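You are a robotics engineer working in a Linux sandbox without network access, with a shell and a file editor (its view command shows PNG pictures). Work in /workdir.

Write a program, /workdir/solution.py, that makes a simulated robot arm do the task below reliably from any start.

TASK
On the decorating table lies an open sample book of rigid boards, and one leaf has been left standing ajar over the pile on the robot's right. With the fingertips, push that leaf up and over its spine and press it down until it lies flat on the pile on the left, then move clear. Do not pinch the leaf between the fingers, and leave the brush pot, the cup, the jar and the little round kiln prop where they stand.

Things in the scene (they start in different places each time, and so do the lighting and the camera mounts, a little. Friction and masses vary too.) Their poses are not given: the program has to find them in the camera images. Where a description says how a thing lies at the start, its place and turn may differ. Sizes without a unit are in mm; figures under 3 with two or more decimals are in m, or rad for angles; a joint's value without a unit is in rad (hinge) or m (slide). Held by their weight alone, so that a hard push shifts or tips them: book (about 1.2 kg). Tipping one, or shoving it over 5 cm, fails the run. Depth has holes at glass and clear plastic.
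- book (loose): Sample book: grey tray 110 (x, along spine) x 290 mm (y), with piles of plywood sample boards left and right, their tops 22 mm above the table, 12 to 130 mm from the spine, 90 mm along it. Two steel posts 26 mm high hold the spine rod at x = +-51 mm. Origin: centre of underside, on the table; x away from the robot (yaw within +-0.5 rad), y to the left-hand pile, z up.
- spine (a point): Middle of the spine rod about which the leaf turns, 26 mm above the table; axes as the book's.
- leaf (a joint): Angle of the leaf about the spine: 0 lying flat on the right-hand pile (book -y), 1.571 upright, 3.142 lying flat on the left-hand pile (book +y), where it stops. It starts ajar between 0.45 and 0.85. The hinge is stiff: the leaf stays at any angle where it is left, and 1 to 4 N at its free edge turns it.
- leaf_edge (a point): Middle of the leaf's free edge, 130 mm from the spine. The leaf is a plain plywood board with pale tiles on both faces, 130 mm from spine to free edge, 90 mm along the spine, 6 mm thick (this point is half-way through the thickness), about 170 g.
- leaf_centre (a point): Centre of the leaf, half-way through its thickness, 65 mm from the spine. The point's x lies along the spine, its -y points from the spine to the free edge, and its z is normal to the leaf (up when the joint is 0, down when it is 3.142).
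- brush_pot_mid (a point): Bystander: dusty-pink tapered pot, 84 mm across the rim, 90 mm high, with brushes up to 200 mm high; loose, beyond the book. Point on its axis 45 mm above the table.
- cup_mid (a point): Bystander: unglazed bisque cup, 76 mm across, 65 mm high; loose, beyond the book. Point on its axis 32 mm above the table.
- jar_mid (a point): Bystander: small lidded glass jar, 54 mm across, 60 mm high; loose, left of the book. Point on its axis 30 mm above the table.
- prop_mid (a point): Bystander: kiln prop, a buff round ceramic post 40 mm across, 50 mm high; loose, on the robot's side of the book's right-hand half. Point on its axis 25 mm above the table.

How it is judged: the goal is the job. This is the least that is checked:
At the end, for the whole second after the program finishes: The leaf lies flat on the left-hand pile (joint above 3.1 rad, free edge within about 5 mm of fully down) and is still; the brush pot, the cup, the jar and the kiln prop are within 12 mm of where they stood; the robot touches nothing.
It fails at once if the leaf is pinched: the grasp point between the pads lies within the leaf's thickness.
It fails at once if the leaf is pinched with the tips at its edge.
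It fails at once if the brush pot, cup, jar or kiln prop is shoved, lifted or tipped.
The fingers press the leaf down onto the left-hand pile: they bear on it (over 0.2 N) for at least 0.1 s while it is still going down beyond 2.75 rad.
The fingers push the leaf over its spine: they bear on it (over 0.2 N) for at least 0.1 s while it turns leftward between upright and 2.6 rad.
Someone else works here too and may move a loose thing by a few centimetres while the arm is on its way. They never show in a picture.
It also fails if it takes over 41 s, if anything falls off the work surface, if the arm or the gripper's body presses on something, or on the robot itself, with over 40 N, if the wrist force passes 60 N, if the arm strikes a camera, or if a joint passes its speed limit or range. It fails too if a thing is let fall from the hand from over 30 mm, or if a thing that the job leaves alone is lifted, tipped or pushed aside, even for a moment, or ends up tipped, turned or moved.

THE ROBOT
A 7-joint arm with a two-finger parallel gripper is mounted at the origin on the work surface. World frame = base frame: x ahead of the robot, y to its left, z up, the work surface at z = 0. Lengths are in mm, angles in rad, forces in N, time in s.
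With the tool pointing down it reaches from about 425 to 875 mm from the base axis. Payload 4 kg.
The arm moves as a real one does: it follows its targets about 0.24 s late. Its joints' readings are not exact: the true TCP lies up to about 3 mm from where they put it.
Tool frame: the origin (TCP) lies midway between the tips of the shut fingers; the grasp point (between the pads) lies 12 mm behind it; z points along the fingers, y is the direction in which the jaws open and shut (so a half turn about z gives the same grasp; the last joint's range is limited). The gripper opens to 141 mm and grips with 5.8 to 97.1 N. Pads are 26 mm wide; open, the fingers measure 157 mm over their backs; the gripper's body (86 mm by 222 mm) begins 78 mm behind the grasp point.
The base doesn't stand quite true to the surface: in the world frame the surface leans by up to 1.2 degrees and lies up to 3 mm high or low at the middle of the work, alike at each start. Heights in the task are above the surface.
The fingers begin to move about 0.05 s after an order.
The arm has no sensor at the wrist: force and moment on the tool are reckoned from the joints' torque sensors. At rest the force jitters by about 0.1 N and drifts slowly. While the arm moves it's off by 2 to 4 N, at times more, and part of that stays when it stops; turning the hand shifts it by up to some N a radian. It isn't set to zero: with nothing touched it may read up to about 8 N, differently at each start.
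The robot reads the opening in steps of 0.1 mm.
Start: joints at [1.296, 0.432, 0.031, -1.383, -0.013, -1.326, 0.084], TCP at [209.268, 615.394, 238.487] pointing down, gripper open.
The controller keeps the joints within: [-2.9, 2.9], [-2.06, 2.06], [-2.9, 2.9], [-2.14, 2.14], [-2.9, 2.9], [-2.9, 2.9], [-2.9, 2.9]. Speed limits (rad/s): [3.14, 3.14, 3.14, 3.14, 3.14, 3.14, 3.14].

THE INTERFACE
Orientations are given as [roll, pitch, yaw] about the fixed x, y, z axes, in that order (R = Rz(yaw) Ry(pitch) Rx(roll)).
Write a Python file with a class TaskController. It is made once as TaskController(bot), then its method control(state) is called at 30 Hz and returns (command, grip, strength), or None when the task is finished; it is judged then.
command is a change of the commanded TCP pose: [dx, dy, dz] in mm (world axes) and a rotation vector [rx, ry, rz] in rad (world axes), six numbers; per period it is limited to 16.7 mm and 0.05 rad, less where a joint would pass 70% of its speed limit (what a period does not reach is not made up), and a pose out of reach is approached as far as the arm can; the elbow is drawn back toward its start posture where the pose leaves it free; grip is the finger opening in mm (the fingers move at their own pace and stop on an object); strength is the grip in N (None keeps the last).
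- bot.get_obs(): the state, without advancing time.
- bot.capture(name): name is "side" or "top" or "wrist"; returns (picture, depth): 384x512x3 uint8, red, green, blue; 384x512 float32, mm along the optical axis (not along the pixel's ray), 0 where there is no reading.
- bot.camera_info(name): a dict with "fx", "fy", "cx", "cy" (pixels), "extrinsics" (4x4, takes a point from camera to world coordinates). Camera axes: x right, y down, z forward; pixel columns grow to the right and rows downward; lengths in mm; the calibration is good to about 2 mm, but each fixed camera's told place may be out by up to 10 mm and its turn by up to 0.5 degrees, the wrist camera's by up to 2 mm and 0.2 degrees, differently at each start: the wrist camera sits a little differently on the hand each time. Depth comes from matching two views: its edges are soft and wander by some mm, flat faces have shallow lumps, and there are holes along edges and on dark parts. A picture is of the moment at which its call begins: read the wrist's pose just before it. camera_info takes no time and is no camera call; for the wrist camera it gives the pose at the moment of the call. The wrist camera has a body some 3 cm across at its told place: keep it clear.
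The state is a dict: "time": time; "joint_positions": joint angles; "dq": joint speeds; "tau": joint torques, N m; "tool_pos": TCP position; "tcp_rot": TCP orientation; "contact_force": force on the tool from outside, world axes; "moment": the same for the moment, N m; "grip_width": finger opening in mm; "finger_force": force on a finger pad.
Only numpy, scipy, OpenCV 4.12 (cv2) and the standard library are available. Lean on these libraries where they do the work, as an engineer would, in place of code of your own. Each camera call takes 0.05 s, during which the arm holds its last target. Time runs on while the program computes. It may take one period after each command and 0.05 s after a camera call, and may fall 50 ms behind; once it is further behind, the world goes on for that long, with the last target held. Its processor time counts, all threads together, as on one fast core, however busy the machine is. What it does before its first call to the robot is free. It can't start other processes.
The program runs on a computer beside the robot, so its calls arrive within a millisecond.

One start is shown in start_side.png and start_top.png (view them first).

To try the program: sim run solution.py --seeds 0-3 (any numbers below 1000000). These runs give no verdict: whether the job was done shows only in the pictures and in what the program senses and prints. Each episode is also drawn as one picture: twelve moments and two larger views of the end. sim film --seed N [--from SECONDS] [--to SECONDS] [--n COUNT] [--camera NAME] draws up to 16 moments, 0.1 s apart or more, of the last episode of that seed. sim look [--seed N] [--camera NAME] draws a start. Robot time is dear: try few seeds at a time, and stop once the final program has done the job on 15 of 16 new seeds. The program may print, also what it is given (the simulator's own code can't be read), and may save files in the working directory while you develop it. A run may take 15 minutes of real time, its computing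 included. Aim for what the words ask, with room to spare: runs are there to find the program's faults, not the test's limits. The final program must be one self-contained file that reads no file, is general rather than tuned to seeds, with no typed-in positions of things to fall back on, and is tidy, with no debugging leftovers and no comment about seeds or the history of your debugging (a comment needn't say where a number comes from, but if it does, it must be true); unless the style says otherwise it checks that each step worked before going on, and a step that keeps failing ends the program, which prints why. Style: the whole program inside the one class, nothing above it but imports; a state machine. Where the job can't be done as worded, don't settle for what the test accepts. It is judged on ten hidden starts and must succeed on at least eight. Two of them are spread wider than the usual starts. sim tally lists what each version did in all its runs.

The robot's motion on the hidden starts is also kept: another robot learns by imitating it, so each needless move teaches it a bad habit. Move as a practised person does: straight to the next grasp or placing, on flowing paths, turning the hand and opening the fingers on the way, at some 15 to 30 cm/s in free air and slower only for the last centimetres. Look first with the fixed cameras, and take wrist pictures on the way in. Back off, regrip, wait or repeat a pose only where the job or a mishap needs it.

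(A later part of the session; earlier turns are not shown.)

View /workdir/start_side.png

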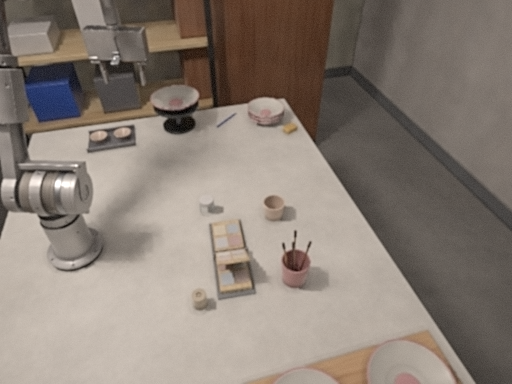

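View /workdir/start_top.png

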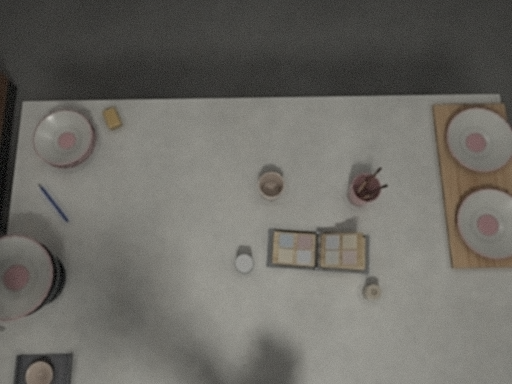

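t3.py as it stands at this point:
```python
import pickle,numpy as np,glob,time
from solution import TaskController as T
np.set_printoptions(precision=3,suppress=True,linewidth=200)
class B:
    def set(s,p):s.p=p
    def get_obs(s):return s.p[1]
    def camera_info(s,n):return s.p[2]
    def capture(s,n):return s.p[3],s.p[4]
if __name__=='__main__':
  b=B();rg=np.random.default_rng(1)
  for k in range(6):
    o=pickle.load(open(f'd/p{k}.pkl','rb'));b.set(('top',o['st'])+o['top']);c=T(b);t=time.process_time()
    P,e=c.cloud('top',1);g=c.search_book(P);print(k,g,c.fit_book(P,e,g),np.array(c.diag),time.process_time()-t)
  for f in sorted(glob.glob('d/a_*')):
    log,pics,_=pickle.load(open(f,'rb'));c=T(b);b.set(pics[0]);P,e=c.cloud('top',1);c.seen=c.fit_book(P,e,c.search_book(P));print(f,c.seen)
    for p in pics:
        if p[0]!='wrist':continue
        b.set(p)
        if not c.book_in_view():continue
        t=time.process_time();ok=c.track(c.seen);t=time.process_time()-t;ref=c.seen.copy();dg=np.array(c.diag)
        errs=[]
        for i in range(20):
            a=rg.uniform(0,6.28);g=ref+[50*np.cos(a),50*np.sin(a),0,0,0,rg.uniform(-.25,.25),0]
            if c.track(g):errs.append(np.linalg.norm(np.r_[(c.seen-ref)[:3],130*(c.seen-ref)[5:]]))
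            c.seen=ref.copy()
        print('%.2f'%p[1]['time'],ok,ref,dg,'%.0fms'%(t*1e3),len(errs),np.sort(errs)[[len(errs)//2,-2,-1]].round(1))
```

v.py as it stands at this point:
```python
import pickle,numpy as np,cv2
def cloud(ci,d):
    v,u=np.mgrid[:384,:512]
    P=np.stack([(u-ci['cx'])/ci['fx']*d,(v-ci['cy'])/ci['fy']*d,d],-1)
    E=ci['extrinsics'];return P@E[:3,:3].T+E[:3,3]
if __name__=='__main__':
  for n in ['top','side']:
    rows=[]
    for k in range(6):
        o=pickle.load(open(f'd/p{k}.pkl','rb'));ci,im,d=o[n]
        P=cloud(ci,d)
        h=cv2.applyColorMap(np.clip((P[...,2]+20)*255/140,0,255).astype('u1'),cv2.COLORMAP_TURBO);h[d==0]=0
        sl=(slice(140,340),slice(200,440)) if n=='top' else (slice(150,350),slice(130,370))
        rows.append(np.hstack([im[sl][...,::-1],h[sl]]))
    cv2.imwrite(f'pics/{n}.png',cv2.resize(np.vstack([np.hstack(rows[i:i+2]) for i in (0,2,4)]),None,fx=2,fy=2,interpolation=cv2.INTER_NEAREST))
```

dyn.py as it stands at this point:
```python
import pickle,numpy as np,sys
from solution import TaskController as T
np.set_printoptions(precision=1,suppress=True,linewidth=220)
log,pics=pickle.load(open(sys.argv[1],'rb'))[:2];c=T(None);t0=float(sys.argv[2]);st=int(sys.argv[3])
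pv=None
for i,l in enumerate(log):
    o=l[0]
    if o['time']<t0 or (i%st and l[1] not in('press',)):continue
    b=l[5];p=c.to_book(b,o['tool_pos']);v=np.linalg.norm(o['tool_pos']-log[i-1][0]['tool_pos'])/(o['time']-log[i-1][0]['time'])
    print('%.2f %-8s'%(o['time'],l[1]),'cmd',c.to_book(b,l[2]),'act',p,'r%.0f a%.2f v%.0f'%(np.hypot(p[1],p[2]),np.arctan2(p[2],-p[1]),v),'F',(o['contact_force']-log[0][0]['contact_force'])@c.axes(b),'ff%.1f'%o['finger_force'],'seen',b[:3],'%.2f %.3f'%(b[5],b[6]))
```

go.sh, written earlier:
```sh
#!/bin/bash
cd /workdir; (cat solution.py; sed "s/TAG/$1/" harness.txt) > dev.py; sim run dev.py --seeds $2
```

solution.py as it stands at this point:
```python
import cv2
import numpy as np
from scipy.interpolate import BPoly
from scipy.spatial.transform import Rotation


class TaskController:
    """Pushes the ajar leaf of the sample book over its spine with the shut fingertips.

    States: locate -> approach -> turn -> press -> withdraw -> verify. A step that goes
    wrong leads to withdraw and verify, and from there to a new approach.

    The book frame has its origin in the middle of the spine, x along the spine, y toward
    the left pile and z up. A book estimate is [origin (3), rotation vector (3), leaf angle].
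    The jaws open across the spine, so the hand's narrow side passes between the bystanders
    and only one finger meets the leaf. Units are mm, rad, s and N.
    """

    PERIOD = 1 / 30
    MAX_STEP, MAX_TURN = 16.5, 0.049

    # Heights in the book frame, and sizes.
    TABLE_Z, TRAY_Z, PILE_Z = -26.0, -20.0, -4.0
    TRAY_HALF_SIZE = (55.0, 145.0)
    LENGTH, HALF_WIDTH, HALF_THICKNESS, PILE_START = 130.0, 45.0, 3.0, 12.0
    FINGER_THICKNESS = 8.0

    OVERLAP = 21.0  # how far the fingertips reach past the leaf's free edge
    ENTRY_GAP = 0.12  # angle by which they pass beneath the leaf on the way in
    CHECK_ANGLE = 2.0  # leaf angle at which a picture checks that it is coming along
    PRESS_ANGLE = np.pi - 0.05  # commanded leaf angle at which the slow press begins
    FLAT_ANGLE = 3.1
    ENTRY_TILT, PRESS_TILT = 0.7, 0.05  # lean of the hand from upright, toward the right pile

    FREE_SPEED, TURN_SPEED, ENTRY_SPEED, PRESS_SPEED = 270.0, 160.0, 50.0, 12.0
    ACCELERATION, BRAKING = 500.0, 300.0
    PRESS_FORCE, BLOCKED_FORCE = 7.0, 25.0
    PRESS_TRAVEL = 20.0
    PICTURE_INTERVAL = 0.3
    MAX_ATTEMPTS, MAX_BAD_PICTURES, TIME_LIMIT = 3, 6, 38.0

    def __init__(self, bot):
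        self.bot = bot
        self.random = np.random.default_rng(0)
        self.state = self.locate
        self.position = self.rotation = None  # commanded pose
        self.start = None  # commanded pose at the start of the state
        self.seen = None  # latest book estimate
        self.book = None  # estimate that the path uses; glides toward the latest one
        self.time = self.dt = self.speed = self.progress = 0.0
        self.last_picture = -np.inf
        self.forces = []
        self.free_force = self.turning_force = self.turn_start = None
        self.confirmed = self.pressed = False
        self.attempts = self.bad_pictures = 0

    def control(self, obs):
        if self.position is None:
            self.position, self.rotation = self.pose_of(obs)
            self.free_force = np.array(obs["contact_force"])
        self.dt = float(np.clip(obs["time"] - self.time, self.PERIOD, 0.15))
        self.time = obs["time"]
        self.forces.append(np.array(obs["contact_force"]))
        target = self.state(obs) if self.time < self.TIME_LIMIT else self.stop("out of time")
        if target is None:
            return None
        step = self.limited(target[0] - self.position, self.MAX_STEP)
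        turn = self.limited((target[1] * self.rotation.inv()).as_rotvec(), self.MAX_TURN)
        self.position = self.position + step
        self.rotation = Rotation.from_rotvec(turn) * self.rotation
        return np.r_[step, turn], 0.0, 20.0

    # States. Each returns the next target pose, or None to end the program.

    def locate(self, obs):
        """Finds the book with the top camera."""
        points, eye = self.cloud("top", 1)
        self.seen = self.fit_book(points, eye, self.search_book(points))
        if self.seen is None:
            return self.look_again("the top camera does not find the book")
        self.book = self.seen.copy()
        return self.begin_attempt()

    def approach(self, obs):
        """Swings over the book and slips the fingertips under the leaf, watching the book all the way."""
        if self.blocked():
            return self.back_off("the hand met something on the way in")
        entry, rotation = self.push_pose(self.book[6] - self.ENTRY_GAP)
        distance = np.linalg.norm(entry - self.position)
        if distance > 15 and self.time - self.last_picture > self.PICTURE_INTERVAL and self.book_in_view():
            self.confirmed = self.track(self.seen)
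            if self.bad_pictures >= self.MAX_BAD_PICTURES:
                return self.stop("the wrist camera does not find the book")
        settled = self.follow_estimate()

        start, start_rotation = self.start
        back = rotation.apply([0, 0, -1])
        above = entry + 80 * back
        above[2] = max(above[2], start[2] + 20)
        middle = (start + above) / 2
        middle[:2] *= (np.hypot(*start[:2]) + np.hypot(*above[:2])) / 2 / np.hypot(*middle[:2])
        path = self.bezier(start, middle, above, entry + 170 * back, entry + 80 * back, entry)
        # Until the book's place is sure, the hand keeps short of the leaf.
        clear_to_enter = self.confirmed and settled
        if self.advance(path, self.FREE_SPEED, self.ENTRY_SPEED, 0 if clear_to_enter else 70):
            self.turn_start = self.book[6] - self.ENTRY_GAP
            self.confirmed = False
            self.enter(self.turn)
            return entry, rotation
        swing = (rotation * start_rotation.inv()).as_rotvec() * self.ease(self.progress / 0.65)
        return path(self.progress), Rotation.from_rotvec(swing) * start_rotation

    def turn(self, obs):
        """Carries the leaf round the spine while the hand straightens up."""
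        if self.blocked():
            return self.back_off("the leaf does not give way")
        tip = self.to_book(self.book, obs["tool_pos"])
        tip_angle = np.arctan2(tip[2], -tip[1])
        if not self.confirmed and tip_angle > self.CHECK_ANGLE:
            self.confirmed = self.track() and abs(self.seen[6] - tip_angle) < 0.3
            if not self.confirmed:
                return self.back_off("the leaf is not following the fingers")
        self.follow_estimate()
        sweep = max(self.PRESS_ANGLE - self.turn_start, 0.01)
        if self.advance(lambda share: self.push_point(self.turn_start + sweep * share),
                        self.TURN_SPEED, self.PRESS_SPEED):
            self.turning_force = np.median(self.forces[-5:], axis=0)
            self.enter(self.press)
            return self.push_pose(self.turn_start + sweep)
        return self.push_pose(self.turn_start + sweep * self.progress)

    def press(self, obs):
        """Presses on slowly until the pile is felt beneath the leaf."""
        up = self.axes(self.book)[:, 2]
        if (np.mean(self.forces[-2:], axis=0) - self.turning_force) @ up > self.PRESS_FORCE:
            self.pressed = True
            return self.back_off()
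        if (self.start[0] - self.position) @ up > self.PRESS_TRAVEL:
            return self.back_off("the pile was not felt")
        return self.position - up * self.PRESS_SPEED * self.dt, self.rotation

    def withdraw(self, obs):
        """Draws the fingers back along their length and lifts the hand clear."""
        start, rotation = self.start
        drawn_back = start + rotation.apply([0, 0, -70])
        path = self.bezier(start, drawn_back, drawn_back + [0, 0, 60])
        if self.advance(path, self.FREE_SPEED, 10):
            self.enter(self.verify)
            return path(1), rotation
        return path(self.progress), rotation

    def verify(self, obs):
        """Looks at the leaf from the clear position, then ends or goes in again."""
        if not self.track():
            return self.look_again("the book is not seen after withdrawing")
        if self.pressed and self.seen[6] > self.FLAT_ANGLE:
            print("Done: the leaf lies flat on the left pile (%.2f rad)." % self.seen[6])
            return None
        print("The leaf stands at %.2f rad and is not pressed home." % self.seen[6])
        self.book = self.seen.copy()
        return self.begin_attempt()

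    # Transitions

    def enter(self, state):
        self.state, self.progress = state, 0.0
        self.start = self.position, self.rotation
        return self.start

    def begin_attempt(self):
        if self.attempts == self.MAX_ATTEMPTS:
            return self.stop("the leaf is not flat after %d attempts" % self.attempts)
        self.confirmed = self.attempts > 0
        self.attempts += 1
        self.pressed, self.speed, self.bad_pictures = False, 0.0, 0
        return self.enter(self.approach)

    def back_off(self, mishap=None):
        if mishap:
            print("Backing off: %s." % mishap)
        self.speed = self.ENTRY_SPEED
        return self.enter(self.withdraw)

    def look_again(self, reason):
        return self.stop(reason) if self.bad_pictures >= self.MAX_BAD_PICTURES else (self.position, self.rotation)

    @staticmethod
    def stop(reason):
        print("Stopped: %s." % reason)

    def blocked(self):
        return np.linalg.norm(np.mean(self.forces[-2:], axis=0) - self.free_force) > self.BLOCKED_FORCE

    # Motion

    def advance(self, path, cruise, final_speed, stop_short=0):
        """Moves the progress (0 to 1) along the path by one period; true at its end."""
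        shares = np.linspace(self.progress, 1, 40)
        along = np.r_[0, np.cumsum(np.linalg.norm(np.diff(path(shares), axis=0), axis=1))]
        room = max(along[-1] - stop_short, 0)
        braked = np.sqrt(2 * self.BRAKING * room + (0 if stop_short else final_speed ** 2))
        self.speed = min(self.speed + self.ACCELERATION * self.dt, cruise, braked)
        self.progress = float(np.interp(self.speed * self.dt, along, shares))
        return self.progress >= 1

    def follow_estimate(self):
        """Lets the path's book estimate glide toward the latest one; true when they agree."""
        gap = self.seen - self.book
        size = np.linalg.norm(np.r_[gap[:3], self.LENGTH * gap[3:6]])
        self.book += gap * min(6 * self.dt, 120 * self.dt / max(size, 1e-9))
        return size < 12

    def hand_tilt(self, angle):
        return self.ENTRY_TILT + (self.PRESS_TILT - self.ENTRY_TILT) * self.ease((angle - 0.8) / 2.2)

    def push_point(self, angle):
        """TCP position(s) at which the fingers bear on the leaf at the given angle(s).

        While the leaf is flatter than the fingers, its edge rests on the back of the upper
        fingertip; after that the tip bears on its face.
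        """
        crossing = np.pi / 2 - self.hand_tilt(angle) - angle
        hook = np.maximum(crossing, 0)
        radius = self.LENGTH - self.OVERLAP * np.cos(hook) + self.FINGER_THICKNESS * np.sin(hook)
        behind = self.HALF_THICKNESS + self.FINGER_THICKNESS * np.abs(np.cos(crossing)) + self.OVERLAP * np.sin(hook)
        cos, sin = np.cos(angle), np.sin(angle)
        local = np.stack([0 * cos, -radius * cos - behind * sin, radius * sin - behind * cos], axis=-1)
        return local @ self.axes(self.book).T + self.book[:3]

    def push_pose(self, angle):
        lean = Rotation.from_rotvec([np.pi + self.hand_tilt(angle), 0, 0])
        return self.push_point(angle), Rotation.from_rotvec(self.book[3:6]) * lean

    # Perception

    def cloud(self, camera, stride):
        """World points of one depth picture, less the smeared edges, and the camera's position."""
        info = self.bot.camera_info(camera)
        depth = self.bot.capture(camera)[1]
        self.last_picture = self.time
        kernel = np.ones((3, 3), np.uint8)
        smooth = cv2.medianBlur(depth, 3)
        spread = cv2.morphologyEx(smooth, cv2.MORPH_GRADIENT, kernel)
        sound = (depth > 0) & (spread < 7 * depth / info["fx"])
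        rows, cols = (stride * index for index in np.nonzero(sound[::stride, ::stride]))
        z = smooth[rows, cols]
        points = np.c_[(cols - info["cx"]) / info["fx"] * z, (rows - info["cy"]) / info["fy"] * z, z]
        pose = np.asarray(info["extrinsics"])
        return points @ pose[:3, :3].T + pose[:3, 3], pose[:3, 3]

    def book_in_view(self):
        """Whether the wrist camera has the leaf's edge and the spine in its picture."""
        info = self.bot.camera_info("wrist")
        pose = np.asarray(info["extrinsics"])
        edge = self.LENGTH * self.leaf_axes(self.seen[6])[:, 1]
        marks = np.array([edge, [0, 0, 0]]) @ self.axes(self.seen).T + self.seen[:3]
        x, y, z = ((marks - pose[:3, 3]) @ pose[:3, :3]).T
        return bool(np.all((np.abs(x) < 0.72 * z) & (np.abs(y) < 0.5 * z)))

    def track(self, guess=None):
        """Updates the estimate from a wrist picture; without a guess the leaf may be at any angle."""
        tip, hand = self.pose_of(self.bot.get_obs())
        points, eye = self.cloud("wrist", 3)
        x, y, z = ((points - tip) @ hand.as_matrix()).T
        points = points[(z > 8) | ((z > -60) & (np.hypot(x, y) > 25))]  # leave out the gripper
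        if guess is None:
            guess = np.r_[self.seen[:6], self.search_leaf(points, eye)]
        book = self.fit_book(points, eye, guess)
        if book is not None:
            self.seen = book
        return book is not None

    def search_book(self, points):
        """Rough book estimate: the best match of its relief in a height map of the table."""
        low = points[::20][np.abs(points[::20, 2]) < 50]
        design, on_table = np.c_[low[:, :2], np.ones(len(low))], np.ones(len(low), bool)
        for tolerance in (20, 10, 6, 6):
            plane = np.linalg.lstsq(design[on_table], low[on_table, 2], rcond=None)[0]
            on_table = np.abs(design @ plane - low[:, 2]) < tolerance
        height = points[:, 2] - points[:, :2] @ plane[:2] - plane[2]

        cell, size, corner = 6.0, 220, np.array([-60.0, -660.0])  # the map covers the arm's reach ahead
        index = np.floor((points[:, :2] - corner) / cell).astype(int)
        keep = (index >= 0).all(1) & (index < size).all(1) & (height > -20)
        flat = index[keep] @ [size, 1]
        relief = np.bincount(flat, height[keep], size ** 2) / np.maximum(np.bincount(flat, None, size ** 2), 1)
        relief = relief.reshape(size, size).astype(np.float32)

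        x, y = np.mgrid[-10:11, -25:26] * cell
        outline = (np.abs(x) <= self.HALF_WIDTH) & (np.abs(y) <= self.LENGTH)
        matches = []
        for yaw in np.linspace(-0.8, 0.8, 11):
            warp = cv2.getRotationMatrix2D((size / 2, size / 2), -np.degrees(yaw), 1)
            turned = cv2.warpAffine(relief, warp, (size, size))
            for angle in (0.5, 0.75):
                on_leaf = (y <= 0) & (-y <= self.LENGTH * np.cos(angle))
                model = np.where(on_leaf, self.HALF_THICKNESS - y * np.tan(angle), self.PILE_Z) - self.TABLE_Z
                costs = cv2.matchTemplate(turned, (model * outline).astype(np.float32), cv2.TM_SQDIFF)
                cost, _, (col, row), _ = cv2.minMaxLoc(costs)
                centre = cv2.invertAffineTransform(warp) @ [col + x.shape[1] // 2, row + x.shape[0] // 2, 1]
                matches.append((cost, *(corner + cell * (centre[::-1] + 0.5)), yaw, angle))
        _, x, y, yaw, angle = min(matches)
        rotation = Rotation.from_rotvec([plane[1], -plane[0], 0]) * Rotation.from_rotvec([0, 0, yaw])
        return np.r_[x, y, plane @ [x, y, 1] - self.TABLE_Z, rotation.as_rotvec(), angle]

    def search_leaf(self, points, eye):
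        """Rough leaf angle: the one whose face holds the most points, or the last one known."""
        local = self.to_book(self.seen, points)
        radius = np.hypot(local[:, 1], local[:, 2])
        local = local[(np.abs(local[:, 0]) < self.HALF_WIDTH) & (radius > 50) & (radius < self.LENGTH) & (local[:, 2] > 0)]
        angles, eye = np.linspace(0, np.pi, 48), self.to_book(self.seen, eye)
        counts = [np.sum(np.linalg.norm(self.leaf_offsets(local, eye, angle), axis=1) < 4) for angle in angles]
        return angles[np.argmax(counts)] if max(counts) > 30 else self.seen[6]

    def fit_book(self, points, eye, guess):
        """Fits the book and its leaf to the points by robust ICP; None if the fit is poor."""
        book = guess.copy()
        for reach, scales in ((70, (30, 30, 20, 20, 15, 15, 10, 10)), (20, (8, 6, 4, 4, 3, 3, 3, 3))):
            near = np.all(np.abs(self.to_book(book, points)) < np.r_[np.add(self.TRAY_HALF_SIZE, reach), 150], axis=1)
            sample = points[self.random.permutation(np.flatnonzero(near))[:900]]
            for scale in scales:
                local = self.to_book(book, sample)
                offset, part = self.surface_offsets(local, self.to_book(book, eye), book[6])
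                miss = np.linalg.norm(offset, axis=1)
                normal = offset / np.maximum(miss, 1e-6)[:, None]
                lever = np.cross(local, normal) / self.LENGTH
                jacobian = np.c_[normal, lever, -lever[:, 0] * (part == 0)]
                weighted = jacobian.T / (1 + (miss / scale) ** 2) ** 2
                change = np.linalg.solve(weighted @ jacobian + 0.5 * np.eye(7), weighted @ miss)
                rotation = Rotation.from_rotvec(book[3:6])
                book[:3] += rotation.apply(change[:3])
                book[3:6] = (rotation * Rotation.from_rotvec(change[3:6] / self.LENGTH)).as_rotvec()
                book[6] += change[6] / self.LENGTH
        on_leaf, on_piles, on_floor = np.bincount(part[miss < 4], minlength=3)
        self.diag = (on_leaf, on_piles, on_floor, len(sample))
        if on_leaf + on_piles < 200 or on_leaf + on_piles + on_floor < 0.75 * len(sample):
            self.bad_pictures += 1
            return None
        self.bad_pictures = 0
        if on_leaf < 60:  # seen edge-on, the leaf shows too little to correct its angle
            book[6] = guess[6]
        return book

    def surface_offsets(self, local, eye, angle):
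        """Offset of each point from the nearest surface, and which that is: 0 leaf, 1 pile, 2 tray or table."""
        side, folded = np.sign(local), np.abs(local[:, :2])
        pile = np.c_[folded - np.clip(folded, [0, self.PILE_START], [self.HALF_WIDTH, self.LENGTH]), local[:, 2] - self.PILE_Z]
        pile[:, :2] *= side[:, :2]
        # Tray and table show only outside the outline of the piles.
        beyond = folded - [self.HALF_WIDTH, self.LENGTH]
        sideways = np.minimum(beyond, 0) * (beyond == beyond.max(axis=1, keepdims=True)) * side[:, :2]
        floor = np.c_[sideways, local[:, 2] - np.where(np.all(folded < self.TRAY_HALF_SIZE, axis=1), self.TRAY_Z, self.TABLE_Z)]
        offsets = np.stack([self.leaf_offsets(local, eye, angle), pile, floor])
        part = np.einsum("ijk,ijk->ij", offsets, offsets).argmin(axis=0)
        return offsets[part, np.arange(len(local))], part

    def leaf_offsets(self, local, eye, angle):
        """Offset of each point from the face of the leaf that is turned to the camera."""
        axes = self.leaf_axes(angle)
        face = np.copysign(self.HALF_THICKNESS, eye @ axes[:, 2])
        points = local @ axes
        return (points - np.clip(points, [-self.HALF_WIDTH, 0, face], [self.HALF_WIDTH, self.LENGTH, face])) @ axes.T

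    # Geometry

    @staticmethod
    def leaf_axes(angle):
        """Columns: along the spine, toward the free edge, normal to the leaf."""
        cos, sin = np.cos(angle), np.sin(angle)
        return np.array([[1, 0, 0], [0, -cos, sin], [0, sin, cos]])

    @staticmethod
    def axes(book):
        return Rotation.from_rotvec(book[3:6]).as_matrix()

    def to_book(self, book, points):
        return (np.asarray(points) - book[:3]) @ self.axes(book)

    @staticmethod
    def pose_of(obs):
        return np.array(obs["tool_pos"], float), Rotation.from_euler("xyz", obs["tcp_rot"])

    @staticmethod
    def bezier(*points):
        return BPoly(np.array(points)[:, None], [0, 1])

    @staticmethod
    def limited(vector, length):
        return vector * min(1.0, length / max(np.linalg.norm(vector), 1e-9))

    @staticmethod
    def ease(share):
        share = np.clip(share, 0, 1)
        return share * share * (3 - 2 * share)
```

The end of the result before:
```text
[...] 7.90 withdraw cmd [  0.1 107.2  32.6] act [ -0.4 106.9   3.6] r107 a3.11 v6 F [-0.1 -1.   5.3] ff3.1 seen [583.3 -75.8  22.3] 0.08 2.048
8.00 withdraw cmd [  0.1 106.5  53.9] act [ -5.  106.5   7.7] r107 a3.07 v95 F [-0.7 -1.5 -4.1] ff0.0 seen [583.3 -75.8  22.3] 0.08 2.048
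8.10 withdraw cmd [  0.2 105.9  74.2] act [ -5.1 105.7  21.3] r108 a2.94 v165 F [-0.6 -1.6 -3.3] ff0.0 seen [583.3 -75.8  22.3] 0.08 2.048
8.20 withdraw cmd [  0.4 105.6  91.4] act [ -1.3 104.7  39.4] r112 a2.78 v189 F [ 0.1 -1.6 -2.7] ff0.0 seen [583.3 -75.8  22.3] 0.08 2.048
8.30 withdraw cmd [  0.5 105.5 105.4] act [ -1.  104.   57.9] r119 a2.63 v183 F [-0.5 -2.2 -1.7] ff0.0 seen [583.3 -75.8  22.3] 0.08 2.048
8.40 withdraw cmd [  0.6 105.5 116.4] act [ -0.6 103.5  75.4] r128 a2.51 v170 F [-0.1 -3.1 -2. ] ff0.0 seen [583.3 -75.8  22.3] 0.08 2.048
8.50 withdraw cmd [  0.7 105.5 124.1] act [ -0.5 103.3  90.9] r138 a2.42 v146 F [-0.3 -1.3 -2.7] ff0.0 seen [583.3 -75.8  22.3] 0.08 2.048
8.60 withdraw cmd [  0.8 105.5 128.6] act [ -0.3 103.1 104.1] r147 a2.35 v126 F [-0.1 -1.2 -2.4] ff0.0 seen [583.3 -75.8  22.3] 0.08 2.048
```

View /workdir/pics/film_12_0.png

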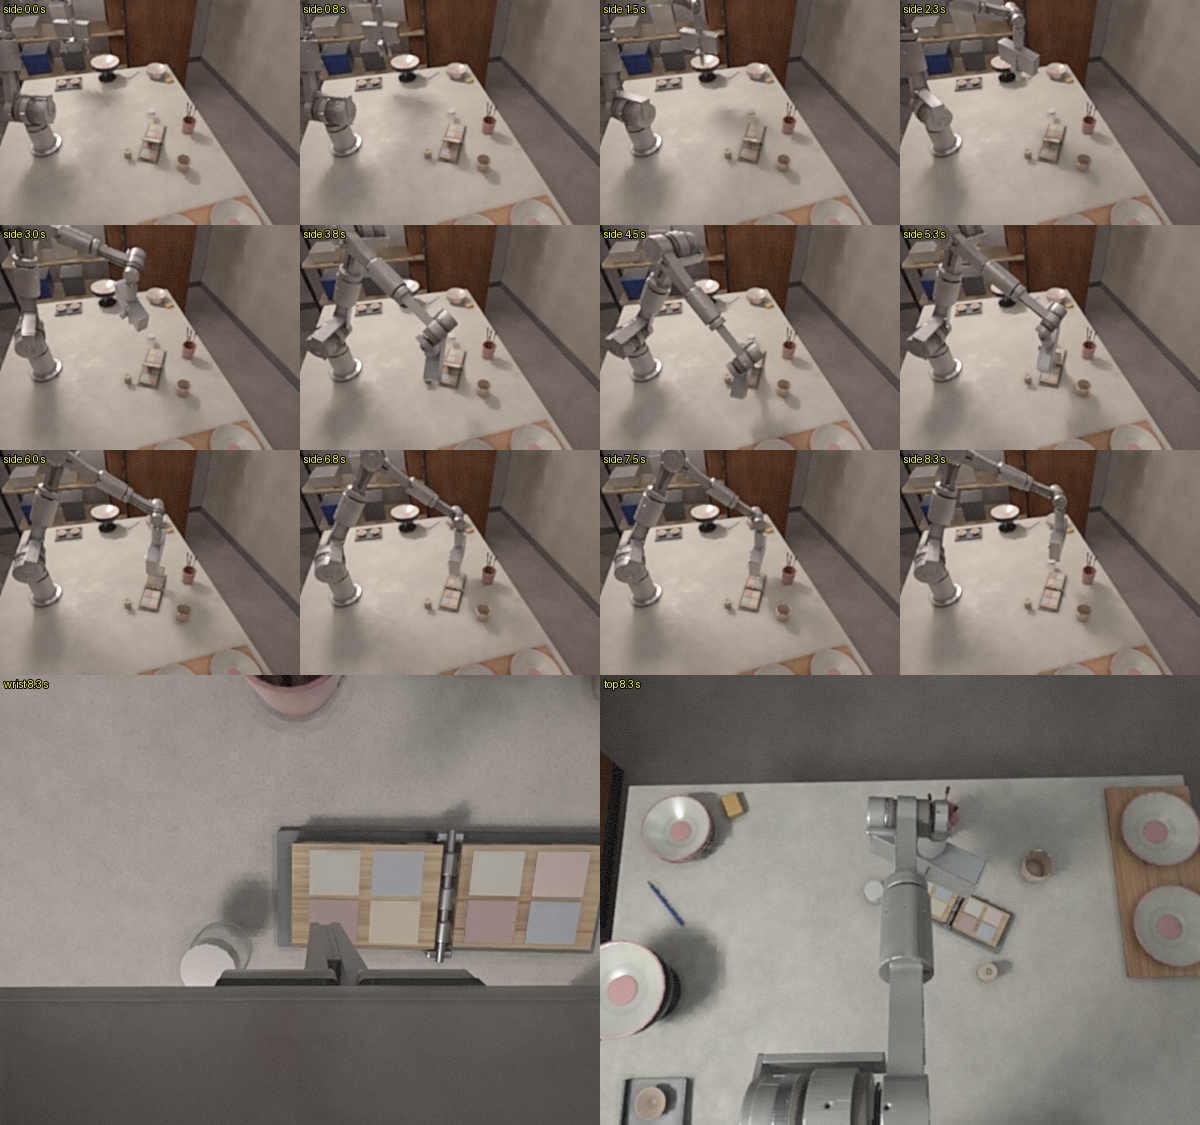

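```bash
cd /workdir; cat > t4.py <<'E'
from t3 import *
from v import cloud
import cv2,sys
ims=[];rgb=[]
for f in sys.argv[1:]:
    log,pics=pickle.load(open(f,'rb'));b=B();c=T(b);print(f)
    pv=None
    for l in log:
        if l[5] is not None and (pv is None or (pv!=l[5]).any()):print('%.2f'%l[0]['time'],l[1],l[5]);pv=l[5]
    ref=[l[5] for l in log if l[1]=='approach'][-1]
    img=np.zeros((520,1020,3),'u1')
    for p,col in zip(pics[-3:],[(255,100,100),(0,255,0),(0,150,255)]):
        q=c.to_book(ref,cloud(p[2],p[4])[p[4]>0]);q=q[(abs(q[:,0]-20)<20)&(abs(q[:,1])<169)]
        ij=np.c_[(140-q[:,2])*3,(170-q[:,1])*3].astype(int);ij=ij[(ij[:,0]>=0)&(ij[:,0]<520)];img[ij[:,0],ij[:,1]]=col
    for y in(-130,0,130):img[::4,(170-y)*3]=(0,0,255)
    ims.append(np.hstack([img,cv2.resize(pics[-2][3][...,::-1],(693,520))]))
cv2.imwrite('pics/a.png',np.vstack(ims))
E
python3 t4.py d/b_*
```

View /workdir/pics/a.png

```text
d/b_467_34.pkl
0.00 locate [478.804  22.489  28.974   0.016  -0.019  -0.35    0.7  ]
2.75 approach [461.561  22.513  21.218   0.003  -0.012  -0.41    0.685]
3.07 approach [465.019  22.149  21.159   0.006  -0.007  -0.411   0.686]
3.38 approach [465.33   23.245  21.401   0.008  -0.009  -0.424   0.686]
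5.33 turn [467.233  33.872  21.372   0.005  -0.016  -0.42    2.039]
7.68 verify [467.079  34.5    22.061   0.006  -0.015  -0.445   3.137]
d/b_581_-76.pkl
0.00 locate [586.248 -91.922  29.043  -0.009  -0.018   0.092   0.487]
3.38 approach [579.466 -82.831  21.883   0.004  -0.012   0.068   0.486]
3.70 approach [581.489 -82.18   22.23    0.007  -0.013   0.065   0.493]
4.02 approach [584.425 -82.115  23.138   0.007  -0.011   0.073   0.49 ]
4.33 approach [583.815 -82.558  23.623   0.007  -0.012   0.075   0.492]
6.18 turn [583.332 -75.816  22.328   0.006  -0.013   0.08    2.048]
8.67 verify [581.638 -76.457  22.215   0.006  -0.015   0.075   3.137]
```

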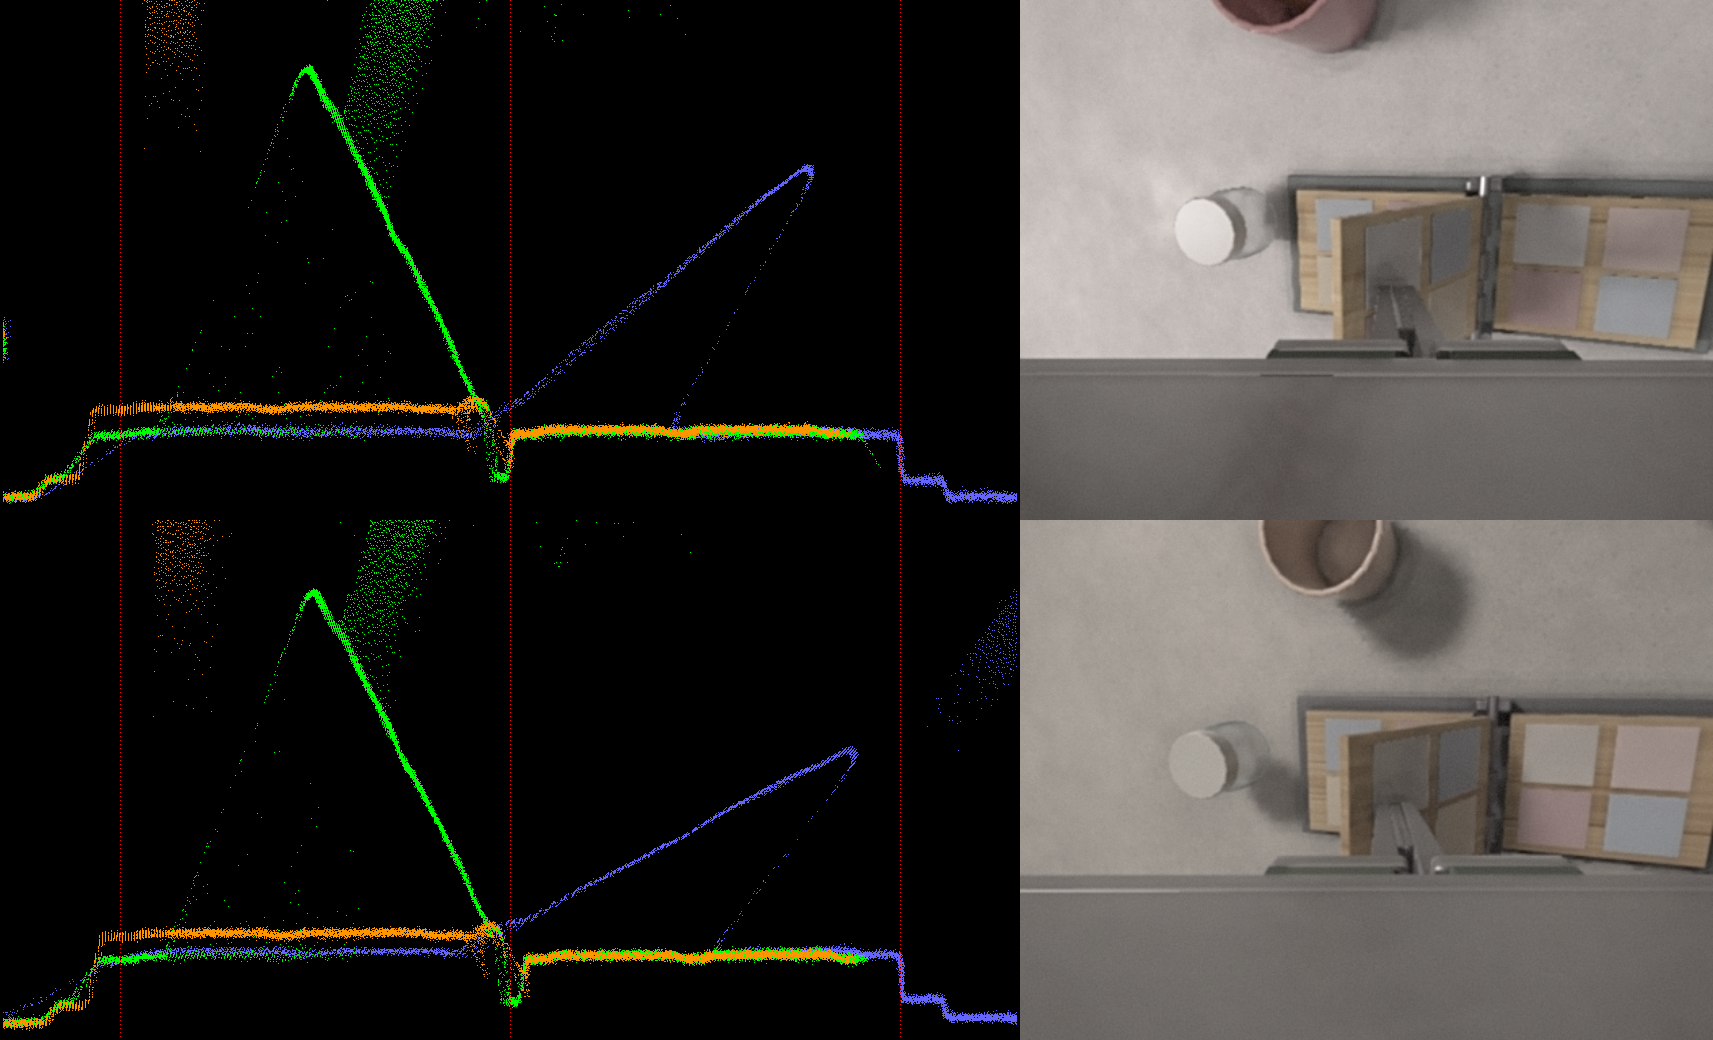

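```bash
cd /workdir; cat > t5.py <<'E'
from t3 import *
from v import cloud
import cv2,sys
for f in sys.argv[1:]:
    log,pics=pickle.load(open(f,'rb'));b=B();c=T(b);print(f)
    ref=[l[5] for l in log if l[1]=='approach'][-1]
    for p in pics:
        q=c.to_book(ref,cloud(p[2],p[4])[p[4]>0]);q=q[(abs(q[:,0])<100)&(q[:,1]>150)&(q[:,1]<270)&(q[:,2]>30)&(q[:,2]<45)]
        if len(q):print('%.2f'%p[1]['time'],p[0],p[5],len(q),np.median(q,0),np.percentile(q[:,1],[3,97]))
E
python3 t5.py d/b_*; sim film --seed 2 --from 3.8 --to 6.8 --n 16 --camera top
```

```text
d/b_467_34.pkl
0.00 top locate 182 [ 26.996 196.921  38.209] [178.537 215.251]
2.75 wrist approach 1005 [ 16.812 188.052  33.344] [169.32  208.988]
3.07 wrist approach 654 [ 16.347 187.989  33.544] [169.979 209.303]
3.38 wrist approach 430 [ 16.69  186.241  33.688] [168.366 209.826]
5.33 wrist turn 1774 [ 17.307 190.34   33.607] [170.198 211.818]
7.68 wrist verify 2109 [ 17.457 191.227  34.031] [171.071 211.284]
d/b_581_-76.pkl
0.00 top locate 169 [  7.131 194.764  36.147] [179.849 211.63 ]
3.38 wrist approach 774 [  7.485 201.771  31.604] [183.394 221.441]
3.70 wrist approach 591 [  7.19  201.269  32.709] [183.25  222.575]
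4.02 wrist approach 389 [  8.993 201.073  33.125] [183.67  224.407]
4.33 wrist approach 414 [  9.196 198.84   34.062] [183.001 225.534]
6.18 wrist turn 1483 [  8.159 203.316  32.597] [183.718 223.314]
8.67 wrist verify 2018 [  7.676 204.129  32.166] [184.343 223.969]
picture: /workdir/pics/part_0_2.png
```

View /workdir/pics/part_0_2.png

```bash
cd /workdir; sim tally; python3 dyn.py d/b_467_34.pkl 4.1 1 | head -42 | cut -c1-130
```

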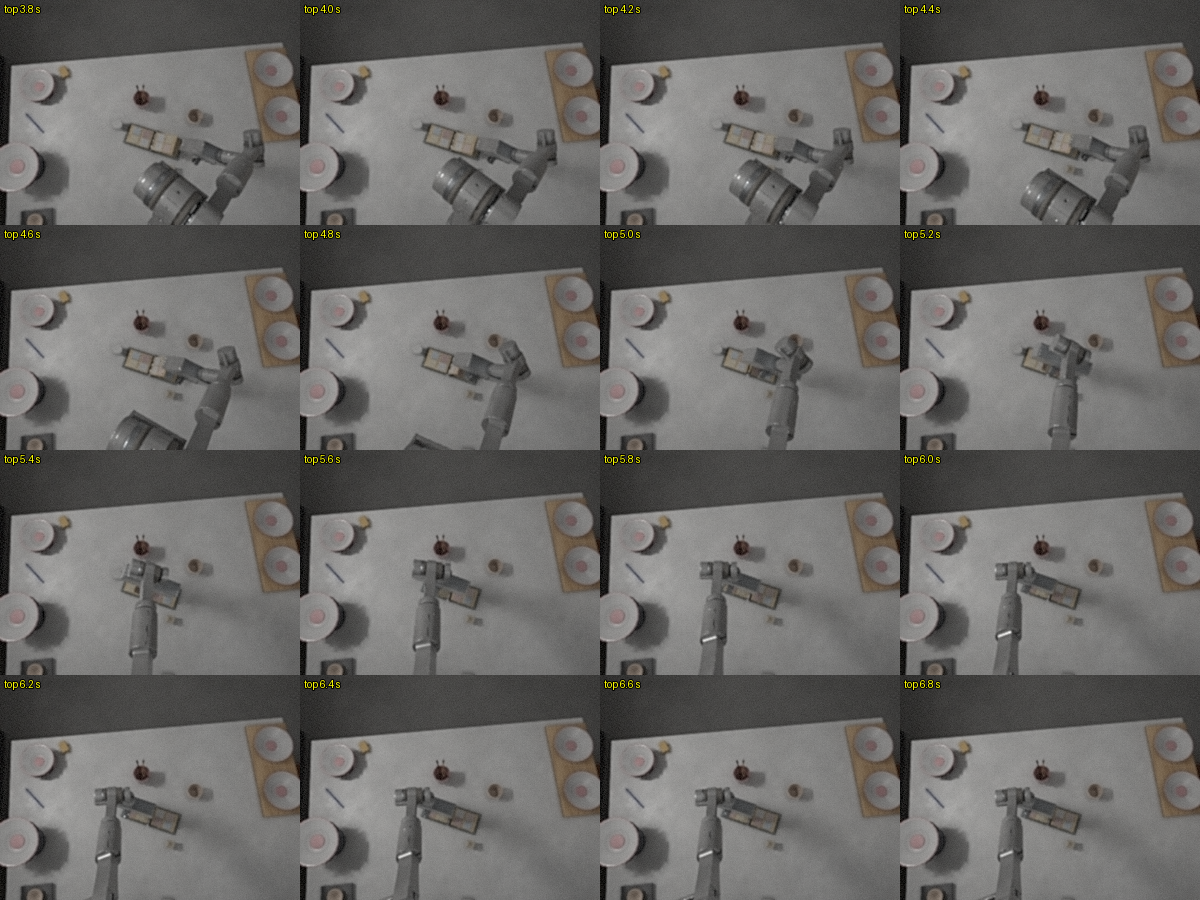

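```text
version 1, probe.py: 6 runs, on seeds 0-5; peak wrist force 0 N, highest fall 0 mm, largest shift of a thing to be left alone 0 mm
version 2, dev.py: 4 runs, on seeds 0-3; peak wrist force 3 N, highest fall 0 mm, largest shift of a thing to be left alone 0 mm
version 3, dev.py: 2 runs, on seeds 0-1; peak wrist force 19 N, highest fall 0 mm, largest shift of a thing to be left alone 0 mm
version 4, dev.py: 2 runs, on seeds 2-3; peak wrist force 18 N, highest fall 0 mm, largest shift of a thing to be left alone 0 mm
The program as it stands hasn't run.
4.10 turn     cmd [  0.  -87.3  67.9] act [  -0.2 -105.8   53.7] r119 a0.47 v73 F [-0.2 -1.2 -0.6] ff0.0 seen [465.3  23.2  21.4] 
4.13 turn     cmd [  0.  -83.6  71.7] act [  -0.3 -104.3   53.2] r117 a0.47 v49 F [-0.8 -3.4 -1.2] ff0.0 seen [465.3  23.2  21.4] 
4.17 turn     cmd [  0.  -79.7  75.4] act [  -0.7 -102.8   53.4] r116 a0.48 v45 F [-2.1 -2.9 -1.8] ff0.0 seen [465.3  23.2  21.4] 
4.20 turn     cmd [  0.  -75.8  79.1] act [  -0.7 -101.1   54.7] r115 a0.50 v63 F [-2.9 -1.9 -1.3] ff0.0 seen [465.3  23.2  21.4] 
4.23 turn     cmd [  0.  -71.8  82.7] act [ -0.3 -99.3  56.7] r114 a0.52 v82 F [-1.2 -2.  -1.9] ff0.0 seen [465.3  23.2  21.4] -0.
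4.27 turn     cmd [  0.  -67.7  86.1] act [  0.3 -97.4  59.2] r114 a0.55 v97 F [-0.  -3.5 -2.5] ff0.0 seen [465.3  23.2  21.4] -0.
4.30 turn     cmd [  0.  -63.4  89.3] act [  0.4 -95.   61.6] r113 a0.57 v99 F [-1.5 -7.2 -2.7] ff1.7 seen [465.3  23.2  21.4] -0.
4.33 turn     cmd [  0.  -59.   92.3] act [  0.7 -91.8  64.6] r112 a0.61 v132 F [ 0.  -4.5 -3.4] ff1.3 seen [465.3  23.2  21.4] -0
4.37 turn     cmd [  0.  -54.4  95. ] act [  0.8 -88.3  67.7] r111 a0.65 v140 F [-0.3 -4.9 -2.6] ff1.3 seen [465.3  23.2  21.4] -0
4.40 turn     cmd [  0.  -49.8  97.6] act [  0.7 -84.7  70.8] r110 a0.70 v142 F [ 0.1 -3.4 -2.5] ff1.3 seen [465.3  23.2  21.4] -0
4.43 turn     cmd [  0.  -44.9  99.9] act [  0.5 -81.1  73.9] r110 a0.74 v143 F [-1.8 -4.5 -2.3] ff1.3 seen [465.3  23.2  21.4] -0
4.47 turn     cmd [  0.  -40.  101.9] act [  0.3 -77.4  77. ] r109 a0.78 v144 F [-0.6 -5.8 -2.9] ff1.3 seen [465.3  23.2  21.4] -0
4.50 turn     cmd [  0.  -35.  103.8] act [  0.1 -73.5  79.9] r109 a0.83 v147 F [-2.3 -4.8 -1.8] ff1.3 seen [465.3  23.2  21.4] -0
4.53 turn     cmd [  0.  -29.9 105.3] act [ -0.3 -69.5  82.7] r108 a0.87 v149 F [-0.5 -6.  -0.5] ff1.2 seen [465.3  23.2  21.4] -0
4.57 turn     cmd [  0.  -24.7 106.7] act [ -0.8 -65.3  85.4] r107 a0.92 v149 F [-0.3 -4.4 -2.9] ff1.4 seen [465.3  23.2  21.4] -0
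4.60 turn     cmd [  0.  -19.5 107.7] act [ -1.2 -61.   87.8] r107 a0.96 v149 F [ 0.4 -5.5 -3.4] ff1.4 seen [465.3  23.2  21.4] -0
4.63 turn     cmd [  0.  -14.2 108.5] act [ -1.5 -56.6  90.2] r106 a1.01 v151 F [-0.3 -4.8 -2.2] ff1.4 seen [465.3  23.2  21.4] -0
4.67 turn     cmd [  0.   -8.9 109.1] act [ -1.7 -52.   92.4] r106 a1.06 v151 F [-1. -5. -2.] ff1.3 seen [465.3  23.2  21.4] -0.42
4.70 turn     cmd [  0.   -3.6 109.4] act [ -1.9 -47.4  94.5] r106 a1.11 v152 F [ 0.8 -5.5 -2.2] ff1.3 seen [465.3  23.2  21.4] -0
4.73 turn     cmd [  0.    1.7 109.4] act [ -2.1 -42.8  96.4] r105 a1.15 v152 F [-0.6 -5.2 -0.3] ff1.3 seen [465.3  23.2  21.4] -0
4.77 turn     cmd [  0.    7.1 109.2] act [ -2.2 -38.   98.1] r105 a1.20 v151 F [ 0.3 -6.1 -0.8] ff1.3 seen [465.3  23.2  21.4] -0
4.80 turn     cmd [ -0.   12.4 108.7] act [ -2.3 -33.2  99.6] r105 a1.25 v152 F [-1.1 -5.7  0.5] ff1.3 seen [465.3  23.2  21.4] -0
4.83 turn     cmd [ -0.   17.7 108. ] act [ -2.4 -28.3 100.8] r105 a1.30 v152 F [-0.5 -6.5  1.4] ff1.3 seen [465.3  23.2  21.4] -0
4.87 turn     cmd [ -0.   22.9 107. ] act [ -2.5 -23.3 101.8] r104 a1.35 v152 F [-0.5 -5.6  1.2] ff1.2 seen [465.3  23.2  21.4] -0
4.90 turn     cmd [ -0.   28.1 105.7] act [ -2.7 -18.2 102.5] r104 a1.39 v153 F [-0.9 -6.3  1. ] ff1.2 seen [465.3  23.2  21.4] -0
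4.93 turn     cmd [ -0.   33.2 104.2] act [ -2.8 -13.2 103. ] r104 a1.44 v153 F [-1.7 -5.6  1.5] ff1.2 seen [465.3  23.2  21.4] -0
4.97 turn     cmd [ -0.   38.3 102.4] act [ -2.9  -8.1 103.3] r104 a1.49 v153 F [-0.7 -5.2  1.6] ff1.2 seen [465.3  23.2  21.4] -0
5.00 turn     cmd [ -0.   43.2 100.4] act [ -3.   -2.9 103.3] r103 a1.54 v154 F [-1.3 -4.6  0.5] ff1.2 seen [465.3  23.2  21.4] -0
5.03 turn     cmd [-0.  48.1 98.2] act [ -3.    2.2 103. ] r103 a1.59 v155 F [-0.8 -5.4  1.4] ff1.1 seen [465.3  23.2  21.4] -0.42
5.07 turn     cmd [-0.  52.8 95.7] act [ -3.1   7.4 102.5] r103 a1.64 v155 F [-0.7 -4.7  2.4] ff1.1 seen [465.3  23.2  21.4] -0.42
5.10 turn     cmd [-0.  57.4 93. ] act [ -3.1  12.6 102.1] r103 a1.69 v158 F [-0.7 -5.2  0.2] ff1.1 seen [465.3  23.2  21.4] -0.42
5.13 turn     cmd [-0.  61.8 90.1] act [ -3.1  17.8 101.8] r103 a1.74 v156 F [-1.1 -5.2  1.2] ff1.0 seen [465.3  23.2  21.4] -0.42
5.17 turn     cmd [-0.  66.2 87. ] act [ -3.1  22.8 101.1] r104 a1.79 v153 F [-1.4 -4.4  1.5] ff1.0 seen [465.3  23.2  21.4] -0.42
5.20 turn     cmd [-0.  70.3 83.6] act [ -3.   28.1 100.1] r104 a1.84 v161 F [-2.2 -4.7  2.7] ff1.0 seen [465.3  23.2  21.4] -0.42
5.23 turn     cmd [-0.  74.3 80.1] act [-3.  33.3 98.7] r104 a1.90 v162 F [-2.1 -3.7  2.8] ff0.9 seen [465.3  23.2  21.4] -0.42 0.
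5.27 turn     cmd [-0.  78.1 76.3] act [-2.9 38.3 96.9] r104 a1.95 v159 F [-1.2 -3.6  2.4] ff0.9 seen [465.3  23.2  21.4] -0.42 0.
5.30 turn     cmd [-0.  81.8 72.4] act [-2.8 43.2 94.9] r104 a2.00 v159 F [-1.9 -3.5  3. ] ff0.9 seen [465.3  23.2  21.4] -0.42 0.
5.33 turn     cmd [ 2.8 76.8 68.5] act [ 0.7 37.5 92.8] r100 a1.95 v160 F [-1.6 -3.3  2.3] ff0.8 seen [467.2  33.9  21.4] -0.42 2.
5.42 turn     cmd [ 1.4 88.6 57.5] act [ 0.9 49.2 86.3] r99 a2.09 v160 F [-1.6 -2.2  1.9] ff0.8 seen [467.2  33.9  21.4] -0.42 2.0
5.45 turn     cmd [ 1.1 92.2 52.9] act [ 0.7 53.5 83.7] r99 a2.14 v152 F [ 0.3 -3.  -1. ] ff0.6 seen [467.2  33.9  21.4] -0.42 2.0
5.48 turn     cmd [ 0.9 95.3 48.1] act [ 0.7 57.  81.3] r99 a2.18 v127 F [-0.6 -4.5  1.4] ff0.7 seen [467.2  33.9  21.4] -0.42 2.0
5.52 turn     cmd [ 0.7 98.  43.3] act [ 0.8 60.4 78.5] r99 a2.23 v133 F [-1.6 -2.9  2.7] ff0.7 seen [467.2  33.9  21.4] -0.42 2.0
```

```bash
cd /workdir; python3 - <<'E'
s=open('solution.py').read()
s=s.replace("""    OVERLAP = 21.0  # how far the fingertips reach past the leaf's free edge
""","""    # How far the fingertips reach past the free edge, at a few leaf angles. The lagging arm cuts
    # inside the arc, which would drag the book leftward, so the arc widens on the way up.
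    OVERLAP_ANGLES, OVERLAPS = (0.5, 1.4, 2.8), (23.0, 16.5, 21.0)
""")
s=s.replace("""        radius = self.LENGTH - self.OVERLAP * np.cos(hook)""","""        overlap = np.interp(angle, self.OVERLAP_ANGLES, self.OVERLAPS)
        radius = self.LENGTH - overlap * np.cos(hook)""").replace("self.OVERLAP * np.sin(hook)","overlap * np.sin(hook)")
s=s.replace("270.0, 160.0, 50.0","270.0, 150.0, 50.0")
open('solution.py','w').write(s)
E
cat > rep.py <<'E'
from t3 import *
from v import cloud
from scipy.spatial.transform import Rotation as R
import sys
np.set_printoptions(precision=1,suppress=True,linewidth=220)
for f in sys.argv[1:]:
    log,pics=pickle.load(open(f,'rb'));c=T(None)
    A=[l for l in log if l[1]=='approach'];ref=A[-1][5];end=log[-1][5];top=log[0][5]
    def jar(p):
        q=c.to_book(ref,cloud(p[2],p[4])[p[4]>0]);q=q[(abs(q[:,0])<90)&(q[:,1]>150)&(q[:,1]<260)&(q[:,2]>30)&(q[:,2]<40)]
        return np.percentile(q[:,:2],[4,96],axis=0).mean(0) if len(q)>50 else np.full(2,np.nan)
    j0=jar([p for p in pics if p[5]=='approach'][-1]);j1=jar(pics[-1])
    ev=[];pv=top
    for l in A:
        if (l[5]!=pv).any():ev.append('%.1fs:%.0f'%(l[0]['time'],np.linalg.norm((l[5]-pv)[:2])));pv=l[5]
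    Tn=[l for l in log if l[1]=='turn'];P=c.to_book(ref,[l[0]['tool_pos'] for l in Tn]);ff=np.array([l[0]['finger_force'] for l in Tn])
    a=np.arctan2(P[:,2],-P[:,1]);r=np.hypot(P[:,1],P[:,2]);i=np.argmax(ff>.1)
    q=np.array([l[0]['joint_positions'] for l in log])
    pr=[l for l in log if l[1]=='press'];z=c.to_book(end,pr[-1][0]['tool_pos'])
    # gap from the finger's upper side to the leaf before first contact
    g=[]
    for l in A:
        M=R.from_euler('xyz',l[0]['tcp_rot']).as_matrix();pts=l[0]['tool_pos']+np.array([[0,-8,-s] for s in range(0,90,3)])@M.T
        u=c.to_book(ref,pts)@c.leaf_axes(ref[6]);g.append(np.linalg.norm(u-np.clip(u,[-58,0,-3],[58,130,3]),axis=1).min())
    print(f,'yaw%.2f th%.2f end%.3f'%(ref[5],ref[6],end[6]),'slide',c.to_book(ref,end[:3])[:2]-(j1-j0),'jar',j0,'r@contact %.0f a%.2f'%(r[i],a[i]),'r',np.interp([1,1.3,1.6,2,2.6],a[i:],r[i:]),'ffup%.1f'%np.interp(1.5,a[i:],ff[i:]),'nocontact',(ff[i:]<.1).sum(),'\n    press',z,'gap%.0f'%min(g),'j4 %.2f %.2f'%(q[:,3].min(),q[:,3].max()),'j2 %.2f'%q[:,1].max(),ev,'hold',sum(1 for k in range(1,len(A)) if A[k][6]==A[k-1][6]))
E
./go.sh c 2-7; python3 rep.py d/b_* d/c_*
```

```text
seed 2: ran (9.17 s)
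  peaks (forces smoothed over 0.04 s; joint_speed as a share of its limit): {'wrist_N': 16.82, 'joint_speed': 0.36}
  printed:
    Done: the leaf lies flat on the left pile (3.14 rad).
    saved c_462_23
seed 3: ran (10.08 s)
  peaks (forces smoothed over 0.04 s; joint_speed as a share of its limit): {'wrist_N': 15.45, 'joint_speed': 0.22}
  printed:
    Done: the leaf lies flat on the left pile (3.14 rad).
    saved c_581_-80
seed 4: ran (9.27 s)
  peaks (forces smoothed over 0.04 s; joint_speed as a share of its limit): {'wrist_N': 23.95, 'joint_speed': 0.32}
  printed:
    Done: the leaf lies flat on the left pile (3.14 rad).
    saved c_591_11
seed 5: ran (9.08 s)
  peaks (forces smoothed over 0.04 s; joint_speed as a share of its limit): {'wrist_N': 20.88, 'joint_speed': 0.31}
  printed:
    Done: the leaf lies flat on the left pile (3.14 rad).
    saved c_622_224
seed 6: ran (9.6 s)
  peaks (forces smoothed over 0.04 s; joint_speed as a share of its limit): {'wrist_N': 18.97, 'joint_speed': 0.23}
  printed:
    Done: the leaf lies flat on the left pile (3.14 rad).
    saved c_602_-51
seed 7: ran (9.25 s)
  peaks (forces smoothed over 0.04 s; joint_speed as a share of its limit): {'wrist_N': 17.33, 'joint_speed': 0.3}
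  printed:
    Done: the leaf lies flat on the left pile (3.14 rad).
    saved c_657_204
seed 2 drawn, picture: /workdir/pics/film_20_2.png
seed 3 drawn, picture: /workdir/pics/film_20_3.png
seed 4 drawn, picture: /workdir/pics/film_20_4.png
seed 5 drawn, picture: /workdir/pics/film_20_5.png
seed 6 drawn, picture: /workdir/pics/film_20_6.png
seed 7 drawn, picture: /workdir/pics/film_20_7.png
6 run
d/b_467_34.pkl yaw-0.42 th0.69 end3.137 slide [-3.8  7.8] jar [ 16.7 188.1] r@contact 113 a0.57 r [106.6 104.7 103.  104.3 108.7] ffup1.2 nocontact 0 
    press [ -1.6 107.1   2.3] gap17 j4 -2.02 -1.38 j2 0.54 ['2.8s:17', '3.1s:3', '3.4s:1'] hold 0
d/b_581_-76.pkl yaw0.07 th0.49 end3.137 slide [-0.6  5.2] jar [  8.8 203.1] r@contact 115 a0.32 r [111.6 109.  108.1 107.9 112.2] ffup1.1 nocontact 0 
    press [  0.8 107.4   3.6] gap13 j4 -1.81 -1.16 j2 0.84 ['3.4s:11', '3.7s:2', '4.0s:3', '4.3s:1'] hold 0
d/c_462_23.pkl yaw-0.43 th0.69 end3.138 slide [-3.2 -3.9] jar [ 14.9 189. ] r@contact 113 a0.57 r [108.9 108.3 106.7 106.  104.5] ffup1.1 nocontact 0 
    press [  0.9 109.3   2.2] gap16 j4 -2.03 -1.38 j2 0.53 ['2.8s:14', '3.1s:2', '3.4s:2'] hold 0
d/c_581_-80.pkl yaw0.08 th0.49 end3.136 slide [-0.9 -0.6] jar [  9.4 201.4] r@contact 114 a0.32 r [113.5 113.3 111.6 110.4 111.2] ffup1.0 nocontact 0 
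    press [  0.6 106.7   3.7] gap14 j4 -1.81 -1.16 j2 0.85 ['3.4s:12', '3.7s:4', '4.0s:0', '4.3s:1'] hold 0
d/c_591_11.pkl yaw-0.43 th0.69 end3.135 slide [-6.   5.1] jar [ 30. 211.] r@contact 114 a0.58 r [110.9 109.3 107.  107.5 107.9] ffup1.1 nocontact 0 
    press [  3.7 108.3   5. ] gap17 j4 -1.80 -1.38 j2 0.62 ['2.9s:3', '3.2s:2', '3.5s:1'] hold 0
d/c_602_-51.pkl yaw-0.14 th0.85 end3.137 slide [-1.1 -1. ] jar [ 55.7 206.3] r@contact 114 a0.75 r [113.6 111.8 110.6 109.  111.8] ffup1.0 nocontact 0 
    press [  4.1 108.3   2.7] gap17 j4 -1.69 -1.36 j2 0.70 ['3.2s:8', '3.5s:1', '3.9s:2'] hold 0
d/c_622_224.pkl yaw-0.22 th0.46 end3.137 slide [-1.1  8.3] jar [ 54.  205.7] r@contact 115 a0.29 r [110.9 109.  109.5 108.9 110.9] ffup1.0 nocontact 0 
    press [  0.1 108.7   4.4] gap17 j4 -1.78 -1.34 j2 0.72 ['2.3s:3', '2.6s:1', '3.0s:1', '3.3s:1'] hold 0
d/c_657_204.pkl yaw-0.28 th0.57 end3.137 slide [-0.2 10.3] jar [ -8.1 191.5] r@contact 113 a0.40 r [110.6 108.5 109.8 109.  111.4] ffup1.0 nocontact 0 
    press [ -2.1 108.3   2.1] gap16 j4 -1.74 -1.25 j2 0.77 ['2.5s:3', '2.8s:3', '3.1s:2', '3.4s:1'] hold 0
```

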